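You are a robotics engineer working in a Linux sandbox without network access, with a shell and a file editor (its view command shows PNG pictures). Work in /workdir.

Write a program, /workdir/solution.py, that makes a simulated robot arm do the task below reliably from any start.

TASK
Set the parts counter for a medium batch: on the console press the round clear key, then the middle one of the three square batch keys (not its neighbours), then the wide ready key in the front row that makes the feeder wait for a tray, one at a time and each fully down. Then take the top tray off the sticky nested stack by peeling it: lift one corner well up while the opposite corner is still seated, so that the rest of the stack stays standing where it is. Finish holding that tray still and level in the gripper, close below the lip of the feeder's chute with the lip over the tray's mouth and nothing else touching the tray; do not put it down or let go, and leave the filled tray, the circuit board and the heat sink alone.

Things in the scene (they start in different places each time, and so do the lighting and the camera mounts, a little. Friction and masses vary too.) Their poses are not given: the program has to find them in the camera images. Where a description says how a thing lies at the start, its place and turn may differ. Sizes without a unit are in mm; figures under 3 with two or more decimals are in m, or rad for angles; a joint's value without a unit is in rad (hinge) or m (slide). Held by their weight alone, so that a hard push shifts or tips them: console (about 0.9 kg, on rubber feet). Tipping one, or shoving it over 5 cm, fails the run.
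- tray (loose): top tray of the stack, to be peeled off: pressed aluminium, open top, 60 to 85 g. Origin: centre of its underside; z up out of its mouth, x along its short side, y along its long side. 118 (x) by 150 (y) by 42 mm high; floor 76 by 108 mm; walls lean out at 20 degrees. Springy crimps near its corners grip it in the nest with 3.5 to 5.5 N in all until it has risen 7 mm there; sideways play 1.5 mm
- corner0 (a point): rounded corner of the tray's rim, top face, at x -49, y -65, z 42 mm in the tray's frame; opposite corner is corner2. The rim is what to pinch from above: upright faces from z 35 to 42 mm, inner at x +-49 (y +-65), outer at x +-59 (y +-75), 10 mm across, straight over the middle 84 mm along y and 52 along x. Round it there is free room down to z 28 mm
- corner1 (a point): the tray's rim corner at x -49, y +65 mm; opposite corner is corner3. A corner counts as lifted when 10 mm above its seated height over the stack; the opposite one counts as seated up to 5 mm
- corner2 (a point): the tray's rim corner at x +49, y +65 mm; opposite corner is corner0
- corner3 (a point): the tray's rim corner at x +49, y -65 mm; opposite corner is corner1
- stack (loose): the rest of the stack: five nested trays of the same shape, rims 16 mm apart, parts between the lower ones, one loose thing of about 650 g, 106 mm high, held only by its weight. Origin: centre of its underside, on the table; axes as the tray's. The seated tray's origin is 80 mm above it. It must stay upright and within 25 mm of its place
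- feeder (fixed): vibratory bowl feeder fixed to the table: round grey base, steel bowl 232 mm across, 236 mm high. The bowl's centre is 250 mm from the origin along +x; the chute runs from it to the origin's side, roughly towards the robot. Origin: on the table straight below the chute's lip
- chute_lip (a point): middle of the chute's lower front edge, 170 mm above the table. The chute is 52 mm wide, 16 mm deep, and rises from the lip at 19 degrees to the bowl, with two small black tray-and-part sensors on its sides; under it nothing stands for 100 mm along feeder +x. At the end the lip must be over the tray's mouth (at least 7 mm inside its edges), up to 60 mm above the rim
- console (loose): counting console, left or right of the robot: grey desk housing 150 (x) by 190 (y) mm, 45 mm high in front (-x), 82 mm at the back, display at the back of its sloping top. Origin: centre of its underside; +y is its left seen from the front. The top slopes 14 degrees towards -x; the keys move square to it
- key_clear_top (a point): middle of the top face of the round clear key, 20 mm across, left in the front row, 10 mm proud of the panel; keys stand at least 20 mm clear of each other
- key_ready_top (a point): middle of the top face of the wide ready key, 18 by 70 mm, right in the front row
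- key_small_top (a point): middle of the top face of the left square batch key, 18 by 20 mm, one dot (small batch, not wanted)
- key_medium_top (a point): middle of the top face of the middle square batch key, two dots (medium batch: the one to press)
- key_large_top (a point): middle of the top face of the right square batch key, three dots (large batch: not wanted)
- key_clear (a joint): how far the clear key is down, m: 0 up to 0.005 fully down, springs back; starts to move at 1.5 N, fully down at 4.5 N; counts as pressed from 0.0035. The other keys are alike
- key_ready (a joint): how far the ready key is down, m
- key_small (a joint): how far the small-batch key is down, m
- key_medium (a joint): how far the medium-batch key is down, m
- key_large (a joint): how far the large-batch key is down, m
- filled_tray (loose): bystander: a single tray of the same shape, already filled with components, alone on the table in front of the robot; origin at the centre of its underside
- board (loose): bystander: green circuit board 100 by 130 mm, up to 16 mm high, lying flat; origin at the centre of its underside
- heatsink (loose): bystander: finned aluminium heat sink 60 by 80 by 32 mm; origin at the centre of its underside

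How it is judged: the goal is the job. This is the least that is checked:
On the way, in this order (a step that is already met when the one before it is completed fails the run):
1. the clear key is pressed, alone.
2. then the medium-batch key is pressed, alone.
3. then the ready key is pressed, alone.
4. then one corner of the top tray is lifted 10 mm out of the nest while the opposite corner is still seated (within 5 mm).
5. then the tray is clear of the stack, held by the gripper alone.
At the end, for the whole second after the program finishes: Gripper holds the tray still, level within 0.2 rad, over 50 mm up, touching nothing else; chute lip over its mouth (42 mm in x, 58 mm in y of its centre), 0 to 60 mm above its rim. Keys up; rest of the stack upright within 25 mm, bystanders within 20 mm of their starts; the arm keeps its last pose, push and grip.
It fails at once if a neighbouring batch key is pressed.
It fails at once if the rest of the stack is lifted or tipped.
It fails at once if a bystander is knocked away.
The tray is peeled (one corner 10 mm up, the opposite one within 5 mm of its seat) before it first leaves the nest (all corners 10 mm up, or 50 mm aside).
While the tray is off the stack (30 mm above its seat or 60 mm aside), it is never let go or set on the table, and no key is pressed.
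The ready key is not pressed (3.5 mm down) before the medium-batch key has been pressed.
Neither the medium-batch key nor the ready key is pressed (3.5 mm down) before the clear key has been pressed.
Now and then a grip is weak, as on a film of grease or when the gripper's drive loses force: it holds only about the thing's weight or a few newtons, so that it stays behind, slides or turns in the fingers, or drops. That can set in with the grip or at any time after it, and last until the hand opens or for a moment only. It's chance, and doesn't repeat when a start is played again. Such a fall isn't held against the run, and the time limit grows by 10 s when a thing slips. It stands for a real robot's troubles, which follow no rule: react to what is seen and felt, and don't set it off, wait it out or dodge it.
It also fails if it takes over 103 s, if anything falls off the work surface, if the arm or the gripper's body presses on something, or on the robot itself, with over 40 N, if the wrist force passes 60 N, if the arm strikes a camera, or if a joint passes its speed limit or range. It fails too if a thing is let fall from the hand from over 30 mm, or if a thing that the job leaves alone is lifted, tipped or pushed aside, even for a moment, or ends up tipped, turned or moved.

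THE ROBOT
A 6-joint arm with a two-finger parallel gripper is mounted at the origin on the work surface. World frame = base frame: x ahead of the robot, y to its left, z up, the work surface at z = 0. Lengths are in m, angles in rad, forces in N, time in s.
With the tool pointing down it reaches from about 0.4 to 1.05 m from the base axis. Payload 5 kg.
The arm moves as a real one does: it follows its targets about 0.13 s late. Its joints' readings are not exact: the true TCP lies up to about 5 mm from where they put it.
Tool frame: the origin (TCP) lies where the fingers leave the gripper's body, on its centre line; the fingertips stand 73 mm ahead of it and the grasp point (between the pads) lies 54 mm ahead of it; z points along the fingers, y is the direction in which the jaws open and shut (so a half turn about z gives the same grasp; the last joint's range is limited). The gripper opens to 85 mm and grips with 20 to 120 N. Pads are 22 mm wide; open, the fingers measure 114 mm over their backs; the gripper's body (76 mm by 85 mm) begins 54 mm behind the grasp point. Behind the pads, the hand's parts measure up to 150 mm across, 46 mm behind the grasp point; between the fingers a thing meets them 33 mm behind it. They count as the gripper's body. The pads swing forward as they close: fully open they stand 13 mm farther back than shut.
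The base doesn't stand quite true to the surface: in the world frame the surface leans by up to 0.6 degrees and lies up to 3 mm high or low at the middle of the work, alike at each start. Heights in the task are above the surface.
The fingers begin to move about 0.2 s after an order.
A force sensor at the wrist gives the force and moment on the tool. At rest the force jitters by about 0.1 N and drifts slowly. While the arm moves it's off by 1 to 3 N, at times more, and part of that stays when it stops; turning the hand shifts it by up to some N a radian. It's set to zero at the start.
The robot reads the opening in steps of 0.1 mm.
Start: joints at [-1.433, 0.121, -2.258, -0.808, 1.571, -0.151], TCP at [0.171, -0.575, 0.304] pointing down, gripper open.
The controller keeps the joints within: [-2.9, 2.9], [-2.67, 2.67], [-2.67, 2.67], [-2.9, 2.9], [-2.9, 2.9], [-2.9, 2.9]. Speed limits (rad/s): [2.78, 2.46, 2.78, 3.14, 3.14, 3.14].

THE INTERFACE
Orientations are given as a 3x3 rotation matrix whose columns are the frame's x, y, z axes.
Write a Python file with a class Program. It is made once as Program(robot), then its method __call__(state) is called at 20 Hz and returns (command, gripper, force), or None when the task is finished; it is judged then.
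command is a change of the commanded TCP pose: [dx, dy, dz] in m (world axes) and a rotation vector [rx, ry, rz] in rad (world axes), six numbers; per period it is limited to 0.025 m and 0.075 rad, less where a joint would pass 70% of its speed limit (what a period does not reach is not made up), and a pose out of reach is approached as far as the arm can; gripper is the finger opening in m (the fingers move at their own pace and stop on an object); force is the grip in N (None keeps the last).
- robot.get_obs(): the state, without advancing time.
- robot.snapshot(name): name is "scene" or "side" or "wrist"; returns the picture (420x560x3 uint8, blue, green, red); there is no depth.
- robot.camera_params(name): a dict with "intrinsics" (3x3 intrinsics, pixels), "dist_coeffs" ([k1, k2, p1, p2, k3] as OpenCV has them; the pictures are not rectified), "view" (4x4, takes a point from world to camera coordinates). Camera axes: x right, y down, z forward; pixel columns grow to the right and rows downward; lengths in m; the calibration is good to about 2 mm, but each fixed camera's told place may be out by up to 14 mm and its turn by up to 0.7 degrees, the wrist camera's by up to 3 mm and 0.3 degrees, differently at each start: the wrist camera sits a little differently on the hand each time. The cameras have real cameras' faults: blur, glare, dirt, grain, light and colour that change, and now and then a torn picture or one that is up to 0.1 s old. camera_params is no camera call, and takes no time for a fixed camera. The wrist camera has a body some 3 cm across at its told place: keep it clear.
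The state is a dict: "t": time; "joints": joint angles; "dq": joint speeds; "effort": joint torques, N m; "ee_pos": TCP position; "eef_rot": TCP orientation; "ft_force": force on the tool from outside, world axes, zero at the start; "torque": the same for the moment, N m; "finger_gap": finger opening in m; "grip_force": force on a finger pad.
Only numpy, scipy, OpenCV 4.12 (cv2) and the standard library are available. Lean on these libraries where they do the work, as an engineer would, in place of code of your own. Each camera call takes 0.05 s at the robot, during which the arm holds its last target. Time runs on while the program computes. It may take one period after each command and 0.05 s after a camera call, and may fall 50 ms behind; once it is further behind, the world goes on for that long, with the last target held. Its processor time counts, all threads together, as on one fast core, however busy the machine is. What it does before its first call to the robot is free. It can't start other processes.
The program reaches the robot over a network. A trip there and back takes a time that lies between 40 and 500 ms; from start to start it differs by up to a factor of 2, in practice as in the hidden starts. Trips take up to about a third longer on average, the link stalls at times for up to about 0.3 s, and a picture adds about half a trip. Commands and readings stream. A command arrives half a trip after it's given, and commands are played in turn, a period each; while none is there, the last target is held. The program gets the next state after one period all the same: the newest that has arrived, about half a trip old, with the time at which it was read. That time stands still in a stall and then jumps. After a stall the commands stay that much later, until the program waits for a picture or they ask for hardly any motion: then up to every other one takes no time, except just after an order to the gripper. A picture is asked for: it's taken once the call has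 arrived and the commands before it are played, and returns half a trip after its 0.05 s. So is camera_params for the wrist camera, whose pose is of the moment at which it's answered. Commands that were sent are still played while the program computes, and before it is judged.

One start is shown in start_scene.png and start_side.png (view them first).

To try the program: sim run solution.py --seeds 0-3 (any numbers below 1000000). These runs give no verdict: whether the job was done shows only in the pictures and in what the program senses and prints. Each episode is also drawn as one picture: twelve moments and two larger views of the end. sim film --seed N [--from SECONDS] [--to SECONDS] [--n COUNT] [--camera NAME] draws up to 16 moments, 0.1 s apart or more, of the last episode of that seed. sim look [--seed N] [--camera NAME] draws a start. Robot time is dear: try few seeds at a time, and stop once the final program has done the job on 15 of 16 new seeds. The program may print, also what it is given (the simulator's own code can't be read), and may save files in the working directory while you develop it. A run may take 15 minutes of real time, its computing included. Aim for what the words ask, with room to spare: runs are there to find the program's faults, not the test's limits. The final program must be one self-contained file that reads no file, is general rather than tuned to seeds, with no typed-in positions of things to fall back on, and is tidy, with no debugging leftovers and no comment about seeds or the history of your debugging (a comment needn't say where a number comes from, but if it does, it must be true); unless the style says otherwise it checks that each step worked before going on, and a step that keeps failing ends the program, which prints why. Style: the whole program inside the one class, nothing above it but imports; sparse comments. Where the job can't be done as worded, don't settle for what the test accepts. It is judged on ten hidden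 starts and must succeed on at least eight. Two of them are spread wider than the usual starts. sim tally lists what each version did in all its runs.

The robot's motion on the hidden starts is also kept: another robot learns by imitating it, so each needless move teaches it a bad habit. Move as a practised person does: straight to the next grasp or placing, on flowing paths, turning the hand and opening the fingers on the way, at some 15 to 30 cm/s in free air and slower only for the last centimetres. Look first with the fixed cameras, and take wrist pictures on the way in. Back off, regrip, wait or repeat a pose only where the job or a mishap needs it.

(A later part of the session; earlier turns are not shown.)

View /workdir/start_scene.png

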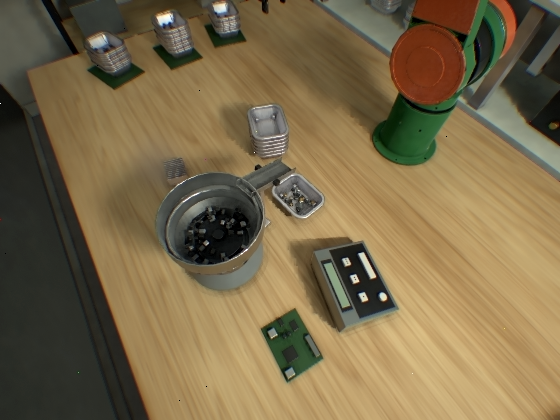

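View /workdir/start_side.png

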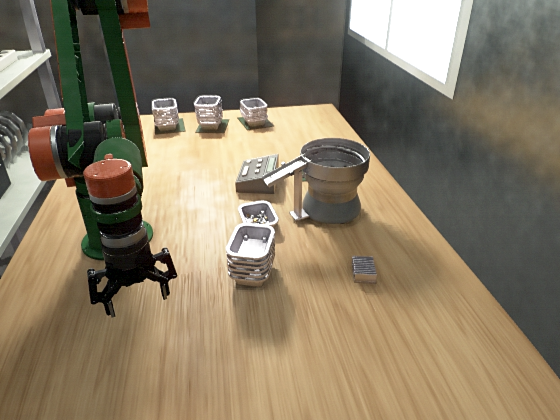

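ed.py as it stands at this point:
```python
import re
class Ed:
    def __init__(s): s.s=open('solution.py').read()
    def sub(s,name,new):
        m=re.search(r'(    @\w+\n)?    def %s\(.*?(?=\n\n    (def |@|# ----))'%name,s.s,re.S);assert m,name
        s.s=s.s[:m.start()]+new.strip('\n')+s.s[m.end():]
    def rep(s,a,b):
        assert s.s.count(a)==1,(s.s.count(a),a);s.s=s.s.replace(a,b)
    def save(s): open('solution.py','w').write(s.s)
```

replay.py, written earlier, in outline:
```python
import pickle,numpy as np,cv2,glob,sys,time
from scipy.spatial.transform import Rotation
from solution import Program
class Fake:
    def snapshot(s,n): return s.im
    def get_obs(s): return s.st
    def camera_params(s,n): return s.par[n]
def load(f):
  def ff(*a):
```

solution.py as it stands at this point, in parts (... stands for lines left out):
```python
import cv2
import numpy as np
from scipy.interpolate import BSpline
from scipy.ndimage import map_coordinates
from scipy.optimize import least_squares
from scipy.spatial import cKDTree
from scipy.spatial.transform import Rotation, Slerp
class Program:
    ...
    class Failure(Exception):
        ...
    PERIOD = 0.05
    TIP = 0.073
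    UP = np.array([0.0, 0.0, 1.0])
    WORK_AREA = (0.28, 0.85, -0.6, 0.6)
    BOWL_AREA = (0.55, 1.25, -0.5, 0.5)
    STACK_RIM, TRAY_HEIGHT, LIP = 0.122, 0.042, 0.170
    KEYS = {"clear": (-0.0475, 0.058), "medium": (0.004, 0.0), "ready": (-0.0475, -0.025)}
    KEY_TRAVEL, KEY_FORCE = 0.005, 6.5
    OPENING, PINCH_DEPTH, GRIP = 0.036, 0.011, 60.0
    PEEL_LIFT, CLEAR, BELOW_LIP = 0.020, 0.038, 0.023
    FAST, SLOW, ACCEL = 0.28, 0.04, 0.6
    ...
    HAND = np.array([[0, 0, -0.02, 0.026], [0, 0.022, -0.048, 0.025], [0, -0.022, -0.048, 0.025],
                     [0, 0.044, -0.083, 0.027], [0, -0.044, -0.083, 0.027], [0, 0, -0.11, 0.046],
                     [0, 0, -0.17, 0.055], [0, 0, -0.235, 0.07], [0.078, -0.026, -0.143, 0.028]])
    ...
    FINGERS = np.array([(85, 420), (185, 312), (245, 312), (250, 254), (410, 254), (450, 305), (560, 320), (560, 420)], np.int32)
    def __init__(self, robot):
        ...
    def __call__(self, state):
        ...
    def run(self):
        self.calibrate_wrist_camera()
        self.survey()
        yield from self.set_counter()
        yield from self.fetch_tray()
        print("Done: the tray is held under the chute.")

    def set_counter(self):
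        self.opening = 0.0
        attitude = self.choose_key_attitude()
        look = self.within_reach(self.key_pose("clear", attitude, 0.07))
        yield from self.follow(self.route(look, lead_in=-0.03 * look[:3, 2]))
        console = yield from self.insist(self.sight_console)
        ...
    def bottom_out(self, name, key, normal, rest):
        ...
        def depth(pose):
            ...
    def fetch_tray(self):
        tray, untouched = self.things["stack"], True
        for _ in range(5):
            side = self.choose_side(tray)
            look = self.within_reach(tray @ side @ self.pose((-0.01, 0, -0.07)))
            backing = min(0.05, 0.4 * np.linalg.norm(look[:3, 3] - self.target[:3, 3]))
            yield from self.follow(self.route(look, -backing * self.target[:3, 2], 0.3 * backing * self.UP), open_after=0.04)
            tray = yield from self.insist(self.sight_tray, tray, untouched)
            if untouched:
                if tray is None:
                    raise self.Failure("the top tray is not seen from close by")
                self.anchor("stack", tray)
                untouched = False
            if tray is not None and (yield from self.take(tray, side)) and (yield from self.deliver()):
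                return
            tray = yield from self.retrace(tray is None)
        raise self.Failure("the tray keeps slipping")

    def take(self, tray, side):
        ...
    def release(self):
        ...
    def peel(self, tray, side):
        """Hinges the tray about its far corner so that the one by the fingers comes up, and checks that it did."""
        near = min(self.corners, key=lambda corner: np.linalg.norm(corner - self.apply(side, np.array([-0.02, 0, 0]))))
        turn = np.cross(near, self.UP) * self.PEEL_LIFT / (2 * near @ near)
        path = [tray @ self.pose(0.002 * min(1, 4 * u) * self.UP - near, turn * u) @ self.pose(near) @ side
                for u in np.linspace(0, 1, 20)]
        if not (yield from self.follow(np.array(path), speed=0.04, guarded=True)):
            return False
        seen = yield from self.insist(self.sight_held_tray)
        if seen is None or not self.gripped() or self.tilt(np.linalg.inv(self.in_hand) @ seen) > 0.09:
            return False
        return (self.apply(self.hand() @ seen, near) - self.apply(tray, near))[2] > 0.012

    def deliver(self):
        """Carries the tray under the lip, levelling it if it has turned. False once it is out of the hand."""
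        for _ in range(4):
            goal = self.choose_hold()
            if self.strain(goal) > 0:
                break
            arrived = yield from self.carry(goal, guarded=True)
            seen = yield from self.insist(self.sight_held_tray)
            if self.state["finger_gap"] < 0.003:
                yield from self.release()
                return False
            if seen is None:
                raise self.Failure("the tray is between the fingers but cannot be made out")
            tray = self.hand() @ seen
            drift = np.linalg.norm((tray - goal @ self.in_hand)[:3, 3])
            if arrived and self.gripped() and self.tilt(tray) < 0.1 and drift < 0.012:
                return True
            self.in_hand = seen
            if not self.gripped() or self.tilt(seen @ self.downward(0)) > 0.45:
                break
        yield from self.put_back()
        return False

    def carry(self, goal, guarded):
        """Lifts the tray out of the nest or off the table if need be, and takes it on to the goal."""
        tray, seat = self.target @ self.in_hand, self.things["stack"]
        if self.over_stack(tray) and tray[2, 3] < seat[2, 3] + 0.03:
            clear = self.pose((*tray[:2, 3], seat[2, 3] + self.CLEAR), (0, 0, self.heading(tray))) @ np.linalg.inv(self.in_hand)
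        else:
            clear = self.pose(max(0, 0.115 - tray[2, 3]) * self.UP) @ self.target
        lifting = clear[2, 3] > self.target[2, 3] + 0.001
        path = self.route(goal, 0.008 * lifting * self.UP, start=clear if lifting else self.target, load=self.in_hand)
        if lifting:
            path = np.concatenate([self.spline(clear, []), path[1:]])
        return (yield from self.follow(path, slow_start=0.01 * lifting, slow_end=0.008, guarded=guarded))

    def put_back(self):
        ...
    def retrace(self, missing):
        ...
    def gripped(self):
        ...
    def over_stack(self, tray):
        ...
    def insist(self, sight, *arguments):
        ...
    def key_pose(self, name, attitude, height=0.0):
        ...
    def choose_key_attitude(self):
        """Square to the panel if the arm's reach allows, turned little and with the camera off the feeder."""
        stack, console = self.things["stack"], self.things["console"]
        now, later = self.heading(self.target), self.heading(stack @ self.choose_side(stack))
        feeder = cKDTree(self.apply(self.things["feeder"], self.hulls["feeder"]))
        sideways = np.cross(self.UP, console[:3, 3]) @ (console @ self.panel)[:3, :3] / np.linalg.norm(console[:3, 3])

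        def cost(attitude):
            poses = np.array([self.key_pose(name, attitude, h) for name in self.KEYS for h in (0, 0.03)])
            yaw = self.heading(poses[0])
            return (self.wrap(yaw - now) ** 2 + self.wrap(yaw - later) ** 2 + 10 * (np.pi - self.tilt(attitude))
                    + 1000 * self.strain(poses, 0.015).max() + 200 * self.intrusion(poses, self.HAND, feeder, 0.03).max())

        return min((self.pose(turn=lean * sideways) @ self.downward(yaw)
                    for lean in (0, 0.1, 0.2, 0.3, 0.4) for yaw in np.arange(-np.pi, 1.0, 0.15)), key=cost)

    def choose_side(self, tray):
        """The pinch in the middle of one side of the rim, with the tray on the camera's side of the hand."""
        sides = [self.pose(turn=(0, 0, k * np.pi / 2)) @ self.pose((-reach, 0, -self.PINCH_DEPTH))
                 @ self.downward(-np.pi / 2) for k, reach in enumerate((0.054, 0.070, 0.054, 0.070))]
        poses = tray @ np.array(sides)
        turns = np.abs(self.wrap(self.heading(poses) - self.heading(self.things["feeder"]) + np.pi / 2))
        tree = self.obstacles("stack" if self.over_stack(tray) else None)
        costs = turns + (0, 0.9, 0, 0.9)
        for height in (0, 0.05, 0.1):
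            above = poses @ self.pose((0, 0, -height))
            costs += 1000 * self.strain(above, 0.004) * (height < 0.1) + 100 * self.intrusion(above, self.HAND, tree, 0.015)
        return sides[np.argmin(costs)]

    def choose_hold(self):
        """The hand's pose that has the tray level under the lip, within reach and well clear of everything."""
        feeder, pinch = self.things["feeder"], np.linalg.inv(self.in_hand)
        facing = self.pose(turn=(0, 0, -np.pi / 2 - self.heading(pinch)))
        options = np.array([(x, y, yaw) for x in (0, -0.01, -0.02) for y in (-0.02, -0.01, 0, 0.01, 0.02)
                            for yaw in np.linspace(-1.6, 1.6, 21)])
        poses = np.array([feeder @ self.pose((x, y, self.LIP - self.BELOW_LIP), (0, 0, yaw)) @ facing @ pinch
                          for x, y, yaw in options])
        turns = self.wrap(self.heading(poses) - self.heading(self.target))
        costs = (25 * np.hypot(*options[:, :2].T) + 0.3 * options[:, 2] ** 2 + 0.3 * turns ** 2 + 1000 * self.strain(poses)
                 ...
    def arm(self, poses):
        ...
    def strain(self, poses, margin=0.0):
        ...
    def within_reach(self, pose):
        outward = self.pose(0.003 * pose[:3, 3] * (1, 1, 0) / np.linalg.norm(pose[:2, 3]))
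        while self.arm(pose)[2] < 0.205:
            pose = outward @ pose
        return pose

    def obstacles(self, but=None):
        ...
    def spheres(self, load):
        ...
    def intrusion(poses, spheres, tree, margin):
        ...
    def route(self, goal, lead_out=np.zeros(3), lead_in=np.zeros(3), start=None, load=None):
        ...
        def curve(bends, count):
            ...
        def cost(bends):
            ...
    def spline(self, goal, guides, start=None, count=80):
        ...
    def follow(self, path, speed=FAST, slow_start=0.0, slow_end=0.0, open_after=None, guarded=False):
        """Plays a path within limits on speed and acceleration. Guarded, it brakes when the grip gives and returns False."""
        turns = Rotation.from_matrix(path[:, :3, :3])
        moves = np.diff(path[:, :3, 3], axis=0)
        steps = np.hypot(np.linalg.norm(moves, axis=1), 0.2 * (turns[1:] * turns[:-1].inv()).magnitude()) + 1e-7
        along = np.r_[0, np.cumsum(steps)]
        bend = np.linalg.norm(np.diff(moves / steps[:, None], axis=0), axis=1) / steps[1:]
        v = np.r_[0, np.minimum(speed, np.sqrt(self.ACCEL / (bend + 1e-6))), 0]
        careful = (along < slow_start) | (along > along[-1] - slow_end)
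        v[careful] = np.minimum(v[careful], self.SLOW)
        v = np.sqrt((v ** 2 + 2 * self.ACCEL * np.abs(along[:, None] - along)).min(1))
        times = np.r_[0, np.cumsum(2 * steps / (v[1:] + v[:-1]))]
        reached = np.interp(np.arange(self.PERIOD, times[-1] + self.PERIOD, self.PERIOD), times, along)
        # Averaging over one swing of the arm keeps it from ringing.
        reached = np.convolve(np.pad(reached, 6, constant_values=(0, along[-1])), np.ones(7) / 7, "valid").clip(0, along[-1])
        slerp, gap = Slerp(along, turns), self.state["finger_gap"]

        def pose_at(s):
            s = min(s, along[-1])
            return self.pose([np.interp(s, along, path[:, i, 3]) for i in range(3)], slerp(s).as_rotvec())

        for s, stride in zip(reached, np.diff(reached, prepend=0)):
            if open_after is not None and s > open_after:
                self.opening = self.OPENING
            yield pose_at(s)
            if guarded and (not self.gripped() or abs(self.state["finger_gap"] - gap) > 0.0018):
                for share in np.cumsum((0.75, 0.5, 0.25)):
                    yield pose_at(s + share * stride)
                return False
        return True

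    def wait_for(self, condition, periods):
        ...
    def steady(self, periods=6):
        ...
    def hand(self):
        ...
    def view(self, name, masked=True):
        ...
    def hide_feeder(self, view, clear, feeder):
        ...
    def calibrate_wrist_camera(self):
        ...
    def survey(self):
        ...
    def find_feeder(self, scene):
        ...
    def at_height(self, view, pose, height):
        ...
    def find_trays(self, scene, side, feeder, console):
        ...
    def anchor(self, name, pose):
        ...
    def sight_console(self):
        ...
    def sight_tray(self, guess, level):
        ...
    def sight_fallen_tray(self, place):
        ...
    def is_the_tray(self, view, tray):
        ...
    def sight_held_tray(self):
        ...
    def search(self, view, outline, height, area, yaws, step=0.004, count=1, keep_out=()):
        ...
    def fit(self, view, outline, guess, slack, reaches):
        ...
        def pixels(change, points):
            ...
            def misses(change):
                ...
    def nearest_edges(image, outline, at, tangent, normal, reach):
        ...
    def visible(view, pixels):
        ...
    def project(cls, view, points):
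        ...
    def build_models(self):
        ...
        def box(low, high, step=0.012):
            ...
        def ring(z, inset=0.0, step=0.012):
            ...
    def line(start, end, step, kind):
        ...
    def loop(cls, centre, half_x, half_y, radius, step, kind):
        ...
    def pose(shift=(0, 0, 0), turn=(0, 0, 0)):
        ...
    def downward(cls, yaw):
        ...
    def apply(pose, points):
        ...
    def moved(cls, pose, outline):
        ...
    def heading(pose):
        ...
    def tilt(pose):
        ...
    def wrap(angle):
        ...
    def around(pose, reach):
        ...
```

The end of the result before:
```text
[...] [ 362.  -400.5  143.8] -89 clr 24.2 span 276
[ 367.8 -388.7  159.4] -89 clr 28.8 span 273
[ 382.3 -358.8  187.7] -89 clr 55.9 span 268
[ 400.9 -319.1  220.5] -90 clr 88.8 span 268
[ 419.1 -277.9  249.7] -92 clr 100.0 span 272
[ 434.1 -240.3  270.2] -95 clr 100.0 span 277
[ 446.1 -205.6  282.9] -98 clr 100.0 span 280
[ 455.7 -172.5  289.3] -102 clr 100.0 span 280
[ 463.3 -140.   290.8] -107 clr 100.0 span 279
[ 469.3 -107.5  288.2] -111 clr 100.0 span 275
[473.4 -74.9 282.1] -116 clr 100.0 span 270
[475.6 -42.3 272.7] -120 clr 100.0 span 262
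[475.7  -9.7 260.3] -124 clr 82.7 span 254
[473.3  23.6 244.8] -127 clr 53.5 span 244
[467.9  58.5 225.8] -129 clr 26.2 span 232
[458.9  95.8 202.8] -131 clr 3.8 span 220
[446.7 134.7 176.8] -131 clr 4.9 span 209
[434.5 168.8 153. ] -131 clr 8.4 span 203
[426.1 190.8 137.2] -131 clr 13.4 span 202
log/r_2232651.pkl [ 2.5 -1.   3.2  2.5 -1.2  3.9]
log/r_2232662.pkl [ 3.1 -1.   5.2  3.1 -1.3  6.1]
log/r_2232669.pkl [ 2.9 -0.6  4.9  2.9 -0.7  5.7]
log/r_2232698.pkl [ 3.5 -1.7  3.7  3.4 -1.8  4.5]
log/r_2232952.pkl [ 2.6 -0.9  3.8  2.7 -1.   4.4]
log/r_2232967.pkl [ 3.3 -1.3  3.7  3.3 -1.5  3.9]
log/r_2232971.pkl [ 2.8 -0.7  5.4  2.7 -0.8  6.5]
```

```bash
cd /workdir; python3 - <<'E'
from ed import Ed
e=Ed()
e.rep("self.apply(side, np.array([-0.02, 0, 0]))","self.apply(side, np.array([0.02, 0, 0]))")
e.sub('choose_side','''
    def choose_side(self, tray):
        """The pinch in the middle of that side of the rim which suits both the taking and the holding."""
        sides = [self.pose(turn=(0, 0, k * np.pi / 2)) @ self.pose((-reach, 0, -self.PINCH_DEPTH))
                 @ self.downward(-np.pi / 2) for k, reach in enumerate((0.054, 0.070, 0.054, 0.070))]
        poses, tree = tray @ np.array(sides), self.obstacles("stack" if self.over_stack(tray) else None)
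        costs = np.array([0, 0.35, 0, 0.35]) + 0.1 * self.arm(poses)[1] ** 2
        for height in (0, 0.05, 0.1):
            above = poses @ self.pose((0, 0, -height))
            costs += 1000 * self.strain(above, 0.01 * (height == 0)) * (height < 0.1) + 100 * self.intrusion(above, self.HAND, tree, 0.015)
        best, least = None, np.inf
        for k in np.argsort(costs):
            if costs[k] < least:
                total = costs[k] + self.choose_hold(np.linalg.inv(sides[k]), poses[k])[1]
                if total < least:
                    best, least = sides[k], total
        return best
''')
e.sub('choose_hold','''
    def choose_hold(self, load, start):
        """The hand's pose that has the tray level under the lip, with a free way in from `start`, and its cost."""
        feeder, pinch = self.things["feeder"], np.linalg.inv(load)
        facing = self.pose(turn=(0, 0, -np.pi / 2 - self.heading(pinch))) @ pinch
        options = np.array([(yaw, x, y) for yaw in np.linspace(-1.8, 1.8, 25) for x in (0, -0.01, -0.02) for y in (-0.02, 0, 0.02)])
        poses = np.array([feeder @ self.pose((0, 0, self.LIP - self.BELOW_LIP), (0, 0, yaw)) @ self.pose((x, y, 0)) @ facing
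                          for yaw, x, y in options])
        swing = self.arm(poses)[1] - self.arm(start)[1] - self.arm(poses)[0] + self.arm(start)[0]
        costs = 15 * np.hypot(*options[:, 1:].T) + 0.1 * options[:, 0] ** 2 + 0.3 * swing ** 2 + 1000 * self.strain(poses, 0.002)
        tree, spheres = self.obstacles(), self.spheres(load)
        best, least = None, np.inf
        for k in np.argsort(costs):
            if costs[k] >= least:
                break
            way = np.array([self.within_reach(self.pose(share * self.way_in(start, poses[k])) @ poses[k]) for share in (0, 0.5, 1, 1.5)])
            total = costs[k] + self.intrusion(way, spheres, tree, 0.016) @ (150, 80, 60, 20)
            if total < least:
                best, least = poses[k], total
        return best, least

    @staticmethod
    def way_in(start, goal):
        """The level last stretch of a carry."""
        back = (start - goal)[:3, 3] * (1, 1, 0)
        return back * min(0.25, 0.07 / (np.linalg.norm(back) + 1e-6))
''')
e.rep("goal = self.choose_hold()","goal, _ = self.choose_hold(self.in_hand, self.target)")
e.rep('''        path = self.route(goal, 0.008 * lifting * self.UP, start=clear if lifting else self.target, load=self.in_hand)
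''','''        start = clear if lifting else self.target
        lead_in = (self.within_reach(self.pose(self.way_in(start, goal)) @ goal) - goal)[:3, 3]
        path = self.route(goal, 0.006 * lifting * self.UP, lead_in, start, self.in_hand)
''')
e.rep("while self.arm(pose)[2] < 0.205:","while self.arm(pose)[2] < 0.202:")
e.save()
E
cat > plan.py <<'E'
import numpy as np,sys,time,io,contextlib
from solution import Program as B
from scipy.spatial import cKDTree
np.set_printoptions(precision=3,suppress=True,linewidth=170)
class P(B):
    def calibrate_wrist_camera(s): pass
    def survey(s): s.surveyed=dict(s.truth);s.things=dict(s.truth);s.anchors={}
    def sight_console(s): return s.truth['console']
    def sight_tray(s,g,l): return s.truth['stack']
    def sight_held_tray(s): return s.in_hand
    def bottom_out(s,*a): yield s.target
    def phase(s):
        g,n=s.task,[]
        while g is not None and getattr(g,'gi_frame',None) is not None: n.append(g.gi_code.co_name);g=g.gi_yieldfrom
        return '/'.join(n)
def layout(r,p):
    while 1:
        sg=r.choice([-1,1]);u=r.uniform
        T=dict(feeder=B.pose((u(.47,.72),u(-.13,.19),0),(0,0,u(-.35,.35))),stack=B.pose((u(.40,.60),sg*u(.19,.43),.122),(0,0,u(-1,1))),console=B.pose((u(.46,.57),-sg*u(.24,.36),0),(0,0,u(-.6,.6))),filled=B.pose((u(.4,.55),u(-.1,.12),.042),(0,0,u(-.6,.6))))
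        H={k:B.apply(v,p.hulls[k])[:,:2] for k,v in T.items()};ks=list(H)
        d=lambda a,b:cKDTree(H[a]).query(H[b])[0].min()
        if d('feeder','stack')>.03 and d('feeder','console')>.025 and d('filled','stack')>.02 and d('filled','console')>.02 and np.hypot(*T['stack'][:2,3])>.47: return T
def run(seed,verbose=False):
    p=P(None);p.truth=layout(np.random.default_rng(seed),p);H=B.pose((.171,-.575,.231))@B.downward(-1.282);out=[];t=time.process_time();buf=io.StringIO()
    with contextlib.redirect_stdout(buf):
      while 1:
        hold=p.opening==0 and p.in_hand is not None
        st=dict(t=0,ee_pos=H[:3,3]-.073*H[:3,2],eef_rot=H[:3,:3],ft_force=np.zeros(3),finger_gap=.008 if hold else p.opening,grip_force=60*hold)
        c=p(st)
        if c is None: break
        H=p.target;out.append((H,p.phase(),c[0]))
    t=time.process_time()-t
    Hs=np.array([o[0] for o in out]);ph=[o[1] for o in out];_,tw,sp=p.arm(Hs)
    fe=cKDTree(B.apply(p.truth['feeder'],p.hulls['feeder']))
    car=np.array(['deliver' in x for x in ph]);cl=.1-p.intrusion(Hs,p.HAND,fe,.1)
    load=np.c_[B.apply(p.in_hand,p.hulls['filled']),np.zeros(len(p.hulls['filled']))]
    away=car&(np.linalg.norm((Hs@p.in_hand)[:,:2,3]-p.truth['stack'][:2,3],axis=1)>.008)
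    tf=(.1-p.intrusion(Hs[car],load,fe,.1)).min();ts=(.1-p.intrusion(Hs[away],load,cKDTree(B.apply(p.truth['stack'],p.hulls['stack'])),.1)).min()
    first=np.array(['set_counter' in x for x in ph]);hs=(.1-p.intrusion(Hs[first],p.HAND,cKDTree(B.apply(p.truth['stack'],p.hulls['stack']+[0,0,.016])),.1)).min()
    lip=B.apply(np.linalg.inv(Hs[-1]@p.in_hand)@p.truth['feeder'],np.array([0,0,.17]))
    k=np.where(['bottom' in x for x in ph])[0][0];lean=np.pi-B.tilt(np.linalg.inv(p.truth['console']@p.panel)@Hs[k])
    r=dict(T=len(out)*.05,cpu=t,span=sp.min()*1e3,tw=np.abs(tw).max(),hand=cl.min()*1e3,hs=hs*1e3,tf=tf*1e3,ts=ts*1e3,zmax=Hs[car][:,2,3].max()*1e3,short=abs(p.in_hand[1,3])>.06,lean=lean,rot=np.abs([o[2][3:] for o in out]).max())
    bad=r['span']<195 or r['tw']>2.85 or r['hand']<4 or tf<.008 or ts<.008 or hs<.02 or 'Done' not in buf.getvalue()
    if bad or verbose: print(seed,{k:round(float(v),2) for k,v in r.items()},ph[sp.argmin()][4:],ph[cl.argmin()][4:],{k:np.r_[v[:2,3],B.heading(v)].round(2).tolist() for k,v in p.truth.items() if k!='filled'},lip,buf.getvalue().strip()[:40])
    return list(r.values()),list(r)
if __name__=='__main__':
    from multiprocessing import Pool
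    R=Pool(4).map(run,range(int(sys.argv[1])));A=np.array([r[0] for r in R],float);print(R[0][1]);print(np.percentile(A,[0,5,50,95,100],axis=0),A.mean(0))
E
OMP_NUM_THREADS=1 python3 plan.py 200
```

```text
15 {'T': 16.15, 'cpu': 0.69, 'span': 213.11, 'tw': 1.96, 'hand': 16.59, 'hs': 100.0, 'tf': 9.63, 'ts': 5.8, 'zmax': 156.88, 'short': 0.0, 'lean': 0.3, 'rot': 0.06} set_counter/follow fetch_tray/deliver/carry/follow {'feeder': [0.56, 0.06, -0.18], 'stack': [0.56, 0.25, 0.35], 'console': [0.47, -0.27, -0.17]} [0.02  0.02  0.023] Done: the tray is held under the chute.
16 {'T': 15.95, 'cpu': 0.82, 'span': 206.63, 'tw': 0.68, 'hand': 16.28, 'hs': 100.0, 'tf': 7.59, 'ts': 3.47, 'zmax': 156.18, 'short': 1.0, 'lean': 0.0, 'rot': 0.05} set_counter/follow fetch_tray/deliver/carry/follow {'feeder': [0.64, 0.18, 0.34], 'stack': [0.53, 0.23, -0.21], 'console': [0.49, -0.35, -0.24]} [-0.02   0.02   0.023] Done: the tray is held under the chute.
22 {'T': 18.1, 'cpu': 0.77, 'span': 205.84, 'tw': 2.11, 'hand': 16.59, 'hs': 100.0, 'tf': 8.81, 'ts': 4.47, 'zmax': 156.89, 'short': 0.0, 'lean': 0.0, 'rot': 0.06} fetch_tray/follow fetch_tray/deliver/carry/follow {'feeder': [0.55, -0.06, 0.21], 'stack': [0.48, -0.21, -0.26], 'console': [0.56, 0.29, -0.38]} [ 0.02  -0.02   0.023] Done: the tray is held under the chute.
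103 {'T': 16.65, 'cpu': 0.86, 'span': 203.7, 'tw': 0.58, 'hand': 3.98, 'hs': 100.0, 'tf': 22.91, 'ts': 22.44, 'zmax': 179.38, 'short': 1.0, 'lean': 0.0, 'rot': 0.03} fetch_tray/deliver/carry/follow fetch_tray/deliver/carry/follow {'feeder': [0.53, -0.07, 0.25], 'stack': [0.57, 0.21, -0.42], 'console': [0.53, -0.32, -0.07]} [0.02  0.02  0.023] Done: the tray is held under the chute.
144 {'T': 19.15, 'cpu': 0.37, 'span': 205.27, 'tw': 1.53, 'hand': 13.86, 'hs': 100.0, 'tf': 9.29, 'ts': 2.92, 'zmax': 156.89, 'short': 1.0, 'lean': 0.0, 'rot': 0.07} set_counter/follow fetch_tray/deliver/carry/follow {'feeder': [0.48, -0.03, -0.29], 'stack': [0.46, -0.21, 0.88], 'console': [0.55, 0.3, -0.41]} [0.02  0.02  0.023] Done: the tray is held under the chute.
154 {'T': 18.25, 'cpu': 0.84, 'span': 205.91, 'tw': 2.01, 'hand': 16.59, 'hs': 100.0, 'tf': 8.47, 'ts': 3.57, 'zmax': 152.71, 'short': 0.0, 'lean': 0.0, 'rot': 0.02} set_counter/follow fetch_tray/deliver/carry/follow {'feeder': [0.63, -0.06, -0.21], 'stack': [0.58, -0.21, 0.05], 'console': [0.56, 0.35, -0.34]} [ 0.02  -0.02   0.023] Done: the tray is held under the chute.
3 {'T': 18.5, 'cpu': 0.47, 'span': 201.57, 'tw': 1.39, 'hand': 16.43, 'hs': 100.0, 'tf': 8.56, 'ts': 3.84, 'zmax': 169.67, 'short': 0.0, 'lean': 0.0, 'rot': 0.07} set_counter/follow fetch_tray/deliver/carry/follow {'feeder': [0.53, 0.13, 0.06], 'stack': [0.42, 0.29, -0.04], 'console': [0.48, -0.33, -0.46]} [-0.02   0.02   0.023] Done: the tray is held under the chute.
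107 {'T': 17.2, 'cpu': 0.51, 'span': 201.66, 'tw': 0.74, 'hand': -3.99, 'hs': 100.0, 'tf': 2.65, 'ts': 18.99, 'zmax': 200.98, 'short': 0.0, 'lean': 0.0, 'rot': 0.06} fetch_tray/deliver/carry/follow fetch_tray/deliver/carry/follow {'feeder': [0.5, 0.1, 0.33], 'stack': [0.46, 0.27, -0.8], 'console': [0.56, -0.27, 0.51]} [-0.02   0.02   0.023] Done: the tray is held under the chute.
71 {'T': 18.05, 'cpu': 0.39, 'span': 201.16, 'tw': 1.59, 'hand': 14.12, 'hs': 100.0, 'tf': 11.41, 'ts': 7.31, 'zmax': 153.82, 'short': 0.0, 'lean': 0.0, 'rot': 0.07} set_counter/follow fetch_tray/deliver/carry/follow {'feeder': [0.6, 0.11, 0.09], 'stack': [0.44, 0.2, 0.05], 'console': [0.48, -0.31, -0.55]} [-0.02   0.02   0.023] Done: the tray is held under the chute.
72 {'T': 16.95, 'cpu': 0.37, 'span': 203.62, 'tw': 2.73, 'hand': -13.4, 'hs': 100.0, 'tf': 7.71, 'ts': 16.89, 'zmax': 156.88, 'short': 0.0, 'lean': 0.2, 'rot': 0.07} fetch_tray/deliver/carry/follow fetch_tray/deliver/carry/follow {'feeder': [0.47, -0.06, -0.27], 'stack': [0.54, 0.26, 0.15], 'console': [0.47, -0.27, 0.54]} [ 0.    -0.02   0.023] Done: the tray is held under the chute.
179 {'T': 16.5, 'cpu': 0.68, 'span': 249.02, 'tw': 1.83, 'hand': 18.5, 'hs': 100.0, 'tf': 3.07, 'ts': 13.69, 'zmax': 157.5, 'short': 1.0, 'lean': 0.0, 'rot': 0.07} fetch_tray/follow fetch_tray/deliver/carry/follow {'feeder': [0.71, 0.18, -0.26], 'stack': [0.55, 0.22, -0.36], 'console': [0.56, -0.29, 0.55]} [0.    0.01  0.023] Done: the tray is held under the chute.
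46 {'T': 16.75, 'cpu': 0.49, 'span': 210.47, 'tw': 2.68, 'hand': 2.29, 'hs': 100.0, 'tf': 8.74, 'ts': 16.71, 'zmax': 162.63, 'short': 0.0, 'lean': 0.0, 'rot': 0.07} fetch_tray/deliver/carry/follow fetch_tray/deliver/carry/follow {'feeder': [0.49, -0.04, 0.09], 'stack': [0.59, 0.21, 0.26], 'console': [0.55, -0.3, 0.3]} [ 0.02  -0.02   0.023] Done: the tray is held under the chute.
51 {'T': 18.5, 'cpu': 0.8, 'span': 206.81, 'tw': 1.59, 'hand': 13.27, 'hs': 100.0, 'tf': 9.52, 'ts': 7.87, 'zmax': 162.59, 'short': 0.0, 'lean': 0.0, 'rot': 0.02} set_counter/follow fetch_tray/deliver/carry/follow {'feeder': [0.55, -0.05, -0.19], 'stack': [0.56, -0.24, 0.61], 'console': [0.54, 0.29, -0.01]} [ 0.02  -0.02   0.023] Done: the tray is held under the chute.
80 {'T': 17.6, 'cpu': 0.52, 'span': 205.82, 'tw': 2.77, 'hand': 0.64, 'hs': 100.0, 'tf': 7.75, 'ts': 16.19, 'zmax': 156.88, 'short': 0.0, 'lean': 0.0, 'rot': 0.07} fetch_tray/follow fetch_tray/deliver/carry/follow {'feeder': [0.47, -0.12, 0.07], 'stack': [0.52, 0.24, 0.28], 'console': [0.55, -0.33, -0.41]} [ 0.02  -0.02   0.023] Done: the tray is held under the chute.
83 {'T': 17.4, 'cpu': 0.39, 'span': 204.48, 'tw': 2.63, 'hand': 13.86, 'hs': 100.0, 'tf': 10.31, 'ts': 5.65, 'zmax': 156.89, 'short': 1.0, 'lean': 0.1, 'rot': 0.07} set_counter/follow fetch_tray/deliver/carry/follow {'feeder': [0.48, 0.07, -0.13], 'stack': [0.47, 0.25, 0.78], 'console': [0.5, -0.28, 0.11]} [-0.02   0.02   0.023] Done: the tray is held under the chute.
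['T', 'cpu', 'span', 'tw', 'hand', 'hs', 'tf', 'ts', 'zmax', 'short', 'lean', 'rot']
[[ 15.95    0.312 199.985   0.579 -13.404  26.08    2.655   2.924 152.705   0.      0.      0.013]
 [ 16.398   0.332 201.555   0.81   11.247  64.276   9.442   8.716 156.874   0.      0.      0.015]
 [ 17.55    0.43  206.022   1.592  16.446 100.     20.663  18.375 162.624   0.      0.      0.027]
 [ 20.      0.656 221.613   2.565  18.99  100.     22.836  20.882 175.862   1.      0.205   0.068]
 [ 20.65    0.879 253.371   2.774  19.325 100.     24.096  22.442 200.981   1.      0.397   0.07 ]] [ 17.989   0.453 208.206   1.609  16.105  95.782  19.153  17.598 162.466   0.4     0.047   0.035]
```

```bash
cd /workdir; python3 - <<'E'
from ed import Ed
e=Ed()
e.rep('''[(yaw, x, y) for yaw in np.linspace(-1.8, 1.8, 25) for x in (0, -0.01, -0.02) for y in (-0.02, 0, 0.02)])''','''[(yaw, x, y, z) for yaw in np.linspace(-1.8, 1.8, 25)
                            for x in (0, -0.01, -0.022) for y in (-0.02, 0, 0.02) for z in (0, 0.009)])''')
e.rep('''self.pose((x, y, 0)) @ facing
                          for yaw, x, y in options])''','''self.pose(shift) @ facing
                          for yaw, *shift in options])''')
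e.rep("15 * np.hypot(*options[:, 1:].T)","15 * np.linalg.norm(options[:, 1:], axis=1)")
e.rep("0.2 * (turns[1:]","0.25 * (turns[1:]")
e.save()
s=open('plan.py').read()
s=s.replace("    bad=","    if verbose:\n        for H,c in list(zip(Hs[car],cl[car]))[::4]: print((np.linalg.inv(p.truth['feeder'])@H)[:3,3]*1e3,round(float(B.heading(H)),2),round(c*1e3),round(float(p.arm(H)[2])*1e3))\n    bad=")
open('plan.py','w').write(s)
E
OMP_NUM_THREADS=1 python3 plan.py 200 | cut -c1-330; python3 -c "
import plan;plan.run(72,1);plan.run(107,1)"|cut -c1-200
```

```text
107 {'T': 17.7, 'cpu': 0.7, 'span': 206.32, 'tw': 0.74, 'hand': 0.48, 'hs': 100.0, 'tf': 1.87, 'ts': 19.47, 'zmax': 199.45, 'short': 0.0, 'lean': 0.0, 'rot': 0.05} fetch_tray/deliver/carry/follow fetch_tray/deliver/carry/follow {'feeder': [0.5, 0.1, 0.33], 'stack': [0.46, 0.27, -0.8], 'console': [0.56, -0.27, 0.51]} [-0.022  0.0
72 {'T': 17.45, 'cpu': 0.46, 'span': 204.64, 'tw': 2.74, 'hand': -11.03, 'hs': 100.0, 'tf': 5.91, 'ts': 16.17, 'zmax': 159.79, 'short': 0.0, 'lean': 0.2, 'rot': 0.05} fetch_tray/deliver/carry/follow fetch_tray/deliver/carry/follow {'feeder': [0.47, -0.06, -0.27], 'stack': [0.54, 0.26, 0.15], 'console': [0.47, -0.27, 0.54]} [-0. 
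80 {'T': 18.05, 'cpu': 0.78, 'span': 205.82, 'tw': 2.78, 'hand': 6.39, 'hs': 100.0, 'tf': 6.36, 'ts': 15.73, 'zmax': 163.55, 'short': 0.0, 'lean': 0.0, 'rot': 0.05} fetch_tray/follow fetch_tray/deliver/carry/follow {'feeder': [0.47, -0.12, 0.07], 'stack': [0.52, 0.24, 0.28], 'console': [0.55, -0.33, -0.41]} [ 0.022 -0.02   0.014
['T', 'cpu', 'span', 'tw', 'hand', 'hs', 'tf', 'ts', 'zmax', 'short', 'lean', 'rot']
[[ 16.1     0.319 199.923   0.391 -11.03   26.101   1.874   8.414 153.77    0.      0.      0.012]
 [ 16.65    0.348 201.556   0.816  12.305  64.28    9.241  10.09  153.796   0.      0.      0.014]
 [ 17.925   0.528 206.044   1.604  16.446 100.     19.405  18.264 162.593   0.      0.      0.031]
 [ 20.3     0.885 221.614   2.472  19.51  100.     22.753  20.837 173.438   1.      0.205   0.055]
 [ 20.9     1.324 253.383   2.777  22.37  100.     24.244  22.333 199.455   1.      0.397   0.056]] [ 18.291   0.564 208.254   1.621  16.22   95.783  17.872  17.42  161.809   0.37    0.047   0.033]
[-66.116 305.569 127.149] -1.42 100 314
[-66.091 305.749 130.299] -1.42 100 315
[-66.055 306.016 134.981] -1.42 100 308
[-66.009 306.348 140.791] -1.43 100 295
[-66.577 304.493 151.726] -1.43 100 289
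[-72.358 281.919 157.192] -1.43 100 270
[-79.831 245.799 159.789] -1.52 100 241
[-81.409 219.232 158.174] -1.7 100 223
[-78.564 202.469 154.543] -1.92 100 215
[-73.505 189.179 150.333] -2.13 100 211
[-66.635 176.902 145.972] -2.35 100 209
[-57.66  163.782 141.965] -2.56 100 210
[-46.028 146.682 140.235] -2.71 69 212
[-31.131 112.59  143.427] -2.74 38 211
[-22.587  78.006 144.8  ] -2.74 11 207
[-19.211  61.5   144.984] -2.74 -5 205
[-18.243  56.504 144.996] -2.74 -10 205
[-17.915  54.806 145.   ] -2.74 -11 205
[-17.9    54.732 145.   ] -2.74 -11 205
72 {'T': 17.45, 'cpu': 0.47, 'span': 204.64, 'tw': 2.74, 'hand': -11.03, 'hs': 100.0, 'tf': 5.91, 'ts': 16.17, 'zmax': 159.79, 'short': 0.0, 'lean': 0.2, 'rot': 0.05} fetch_tray/deliver/carry/follow f
[ 39.67  122.423 127.149] 0.78 18 254
[ 39.49  122.444 130.299] 0.78 18 254
[ 39.222 122.474 134.981] 0.77 19 260
[ 38.889 122.513 140.8  ] 0.77 18 273
[ 36.281 121.15  151.891] 0.77 21 277
[ 16.72  107.904 157.8  ] 0.77 18 257
[-13.853  85.515 166.619] 0.69 23 227
[-34.003  65.974 180.715] 0.51 26 211
[-43.629  49.463 193.33 ] 0.31 27 206
[-46.301  32.817 199.455] 0.11 28 207
[-41.189  12.852 189.071] -0.02 17 210
[-33.031 -11.862 161.562] -0.04 2 214
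[-37.541 -41.466 147.32 ] -0.04 2 213
[-43.713 -57.962 145.148] -0.04 9 211
[-45.716 -62.54  145.02 ] -0.04 12 210
[-46.18  -63.588 145.   ] -0.04 13 210
[-46.18  -63.588 145.   ] -0.04 13 210
107 {'T': 17.7, 'cpu': 0.73, 'span': 206.32, 'tw': 0.74, 'hand': 0.48, 'hs': 100.0, 'tf': 1.87, 'ts': 19.47, 'zmax': 199.45, 'short': 0.0, 'lean': 0.0, 'rot': 0.05} fetch_tray/deliver/carry/follow fet
```

```bash
cd /workdir; cat > t3.py <<'E'
from replay import *
ims=[]
fs=sorted(glob.glob('log/r_*'))[int(sys.argv[1]):][:12]
for f in fs:
  L,R,P=load(f);w=[p for p in L['pics'] if p[0]=='wrist'][-1];_,R.im,R.st=w;v=P.view('wrist');im=(255*(R.im/255.)**.7).astype(np.uint8)
  lip=P.pose((0,0,.17),(0,-np.radians(19),0))
  pts=np.vstack([P.line((0,y,z),(.08,y,z),.004,(0,0)) for y in(-.026,.026) for z in(0,.016)]+[P.line((0,-.026,0),(0,.026,0),.002,(0,0))])[:,:3]
  for a in P.project(v,P.apply(P.things['feeder']@lip,pts)): cv2.circle(im,tuple(np.round(a).astype(int)),1,(0,0,255),-1)
  ims.append(im[120:,:400])
while len(ims)%4: ims.append(ims[0]*0)
cv2.imwrite('a.png',np.vstack([np.hstack(ims[i:i+4]) for i in range(0,len(ims),4)]))
E
python3 t3.py -12
```

View /workdir/a.png

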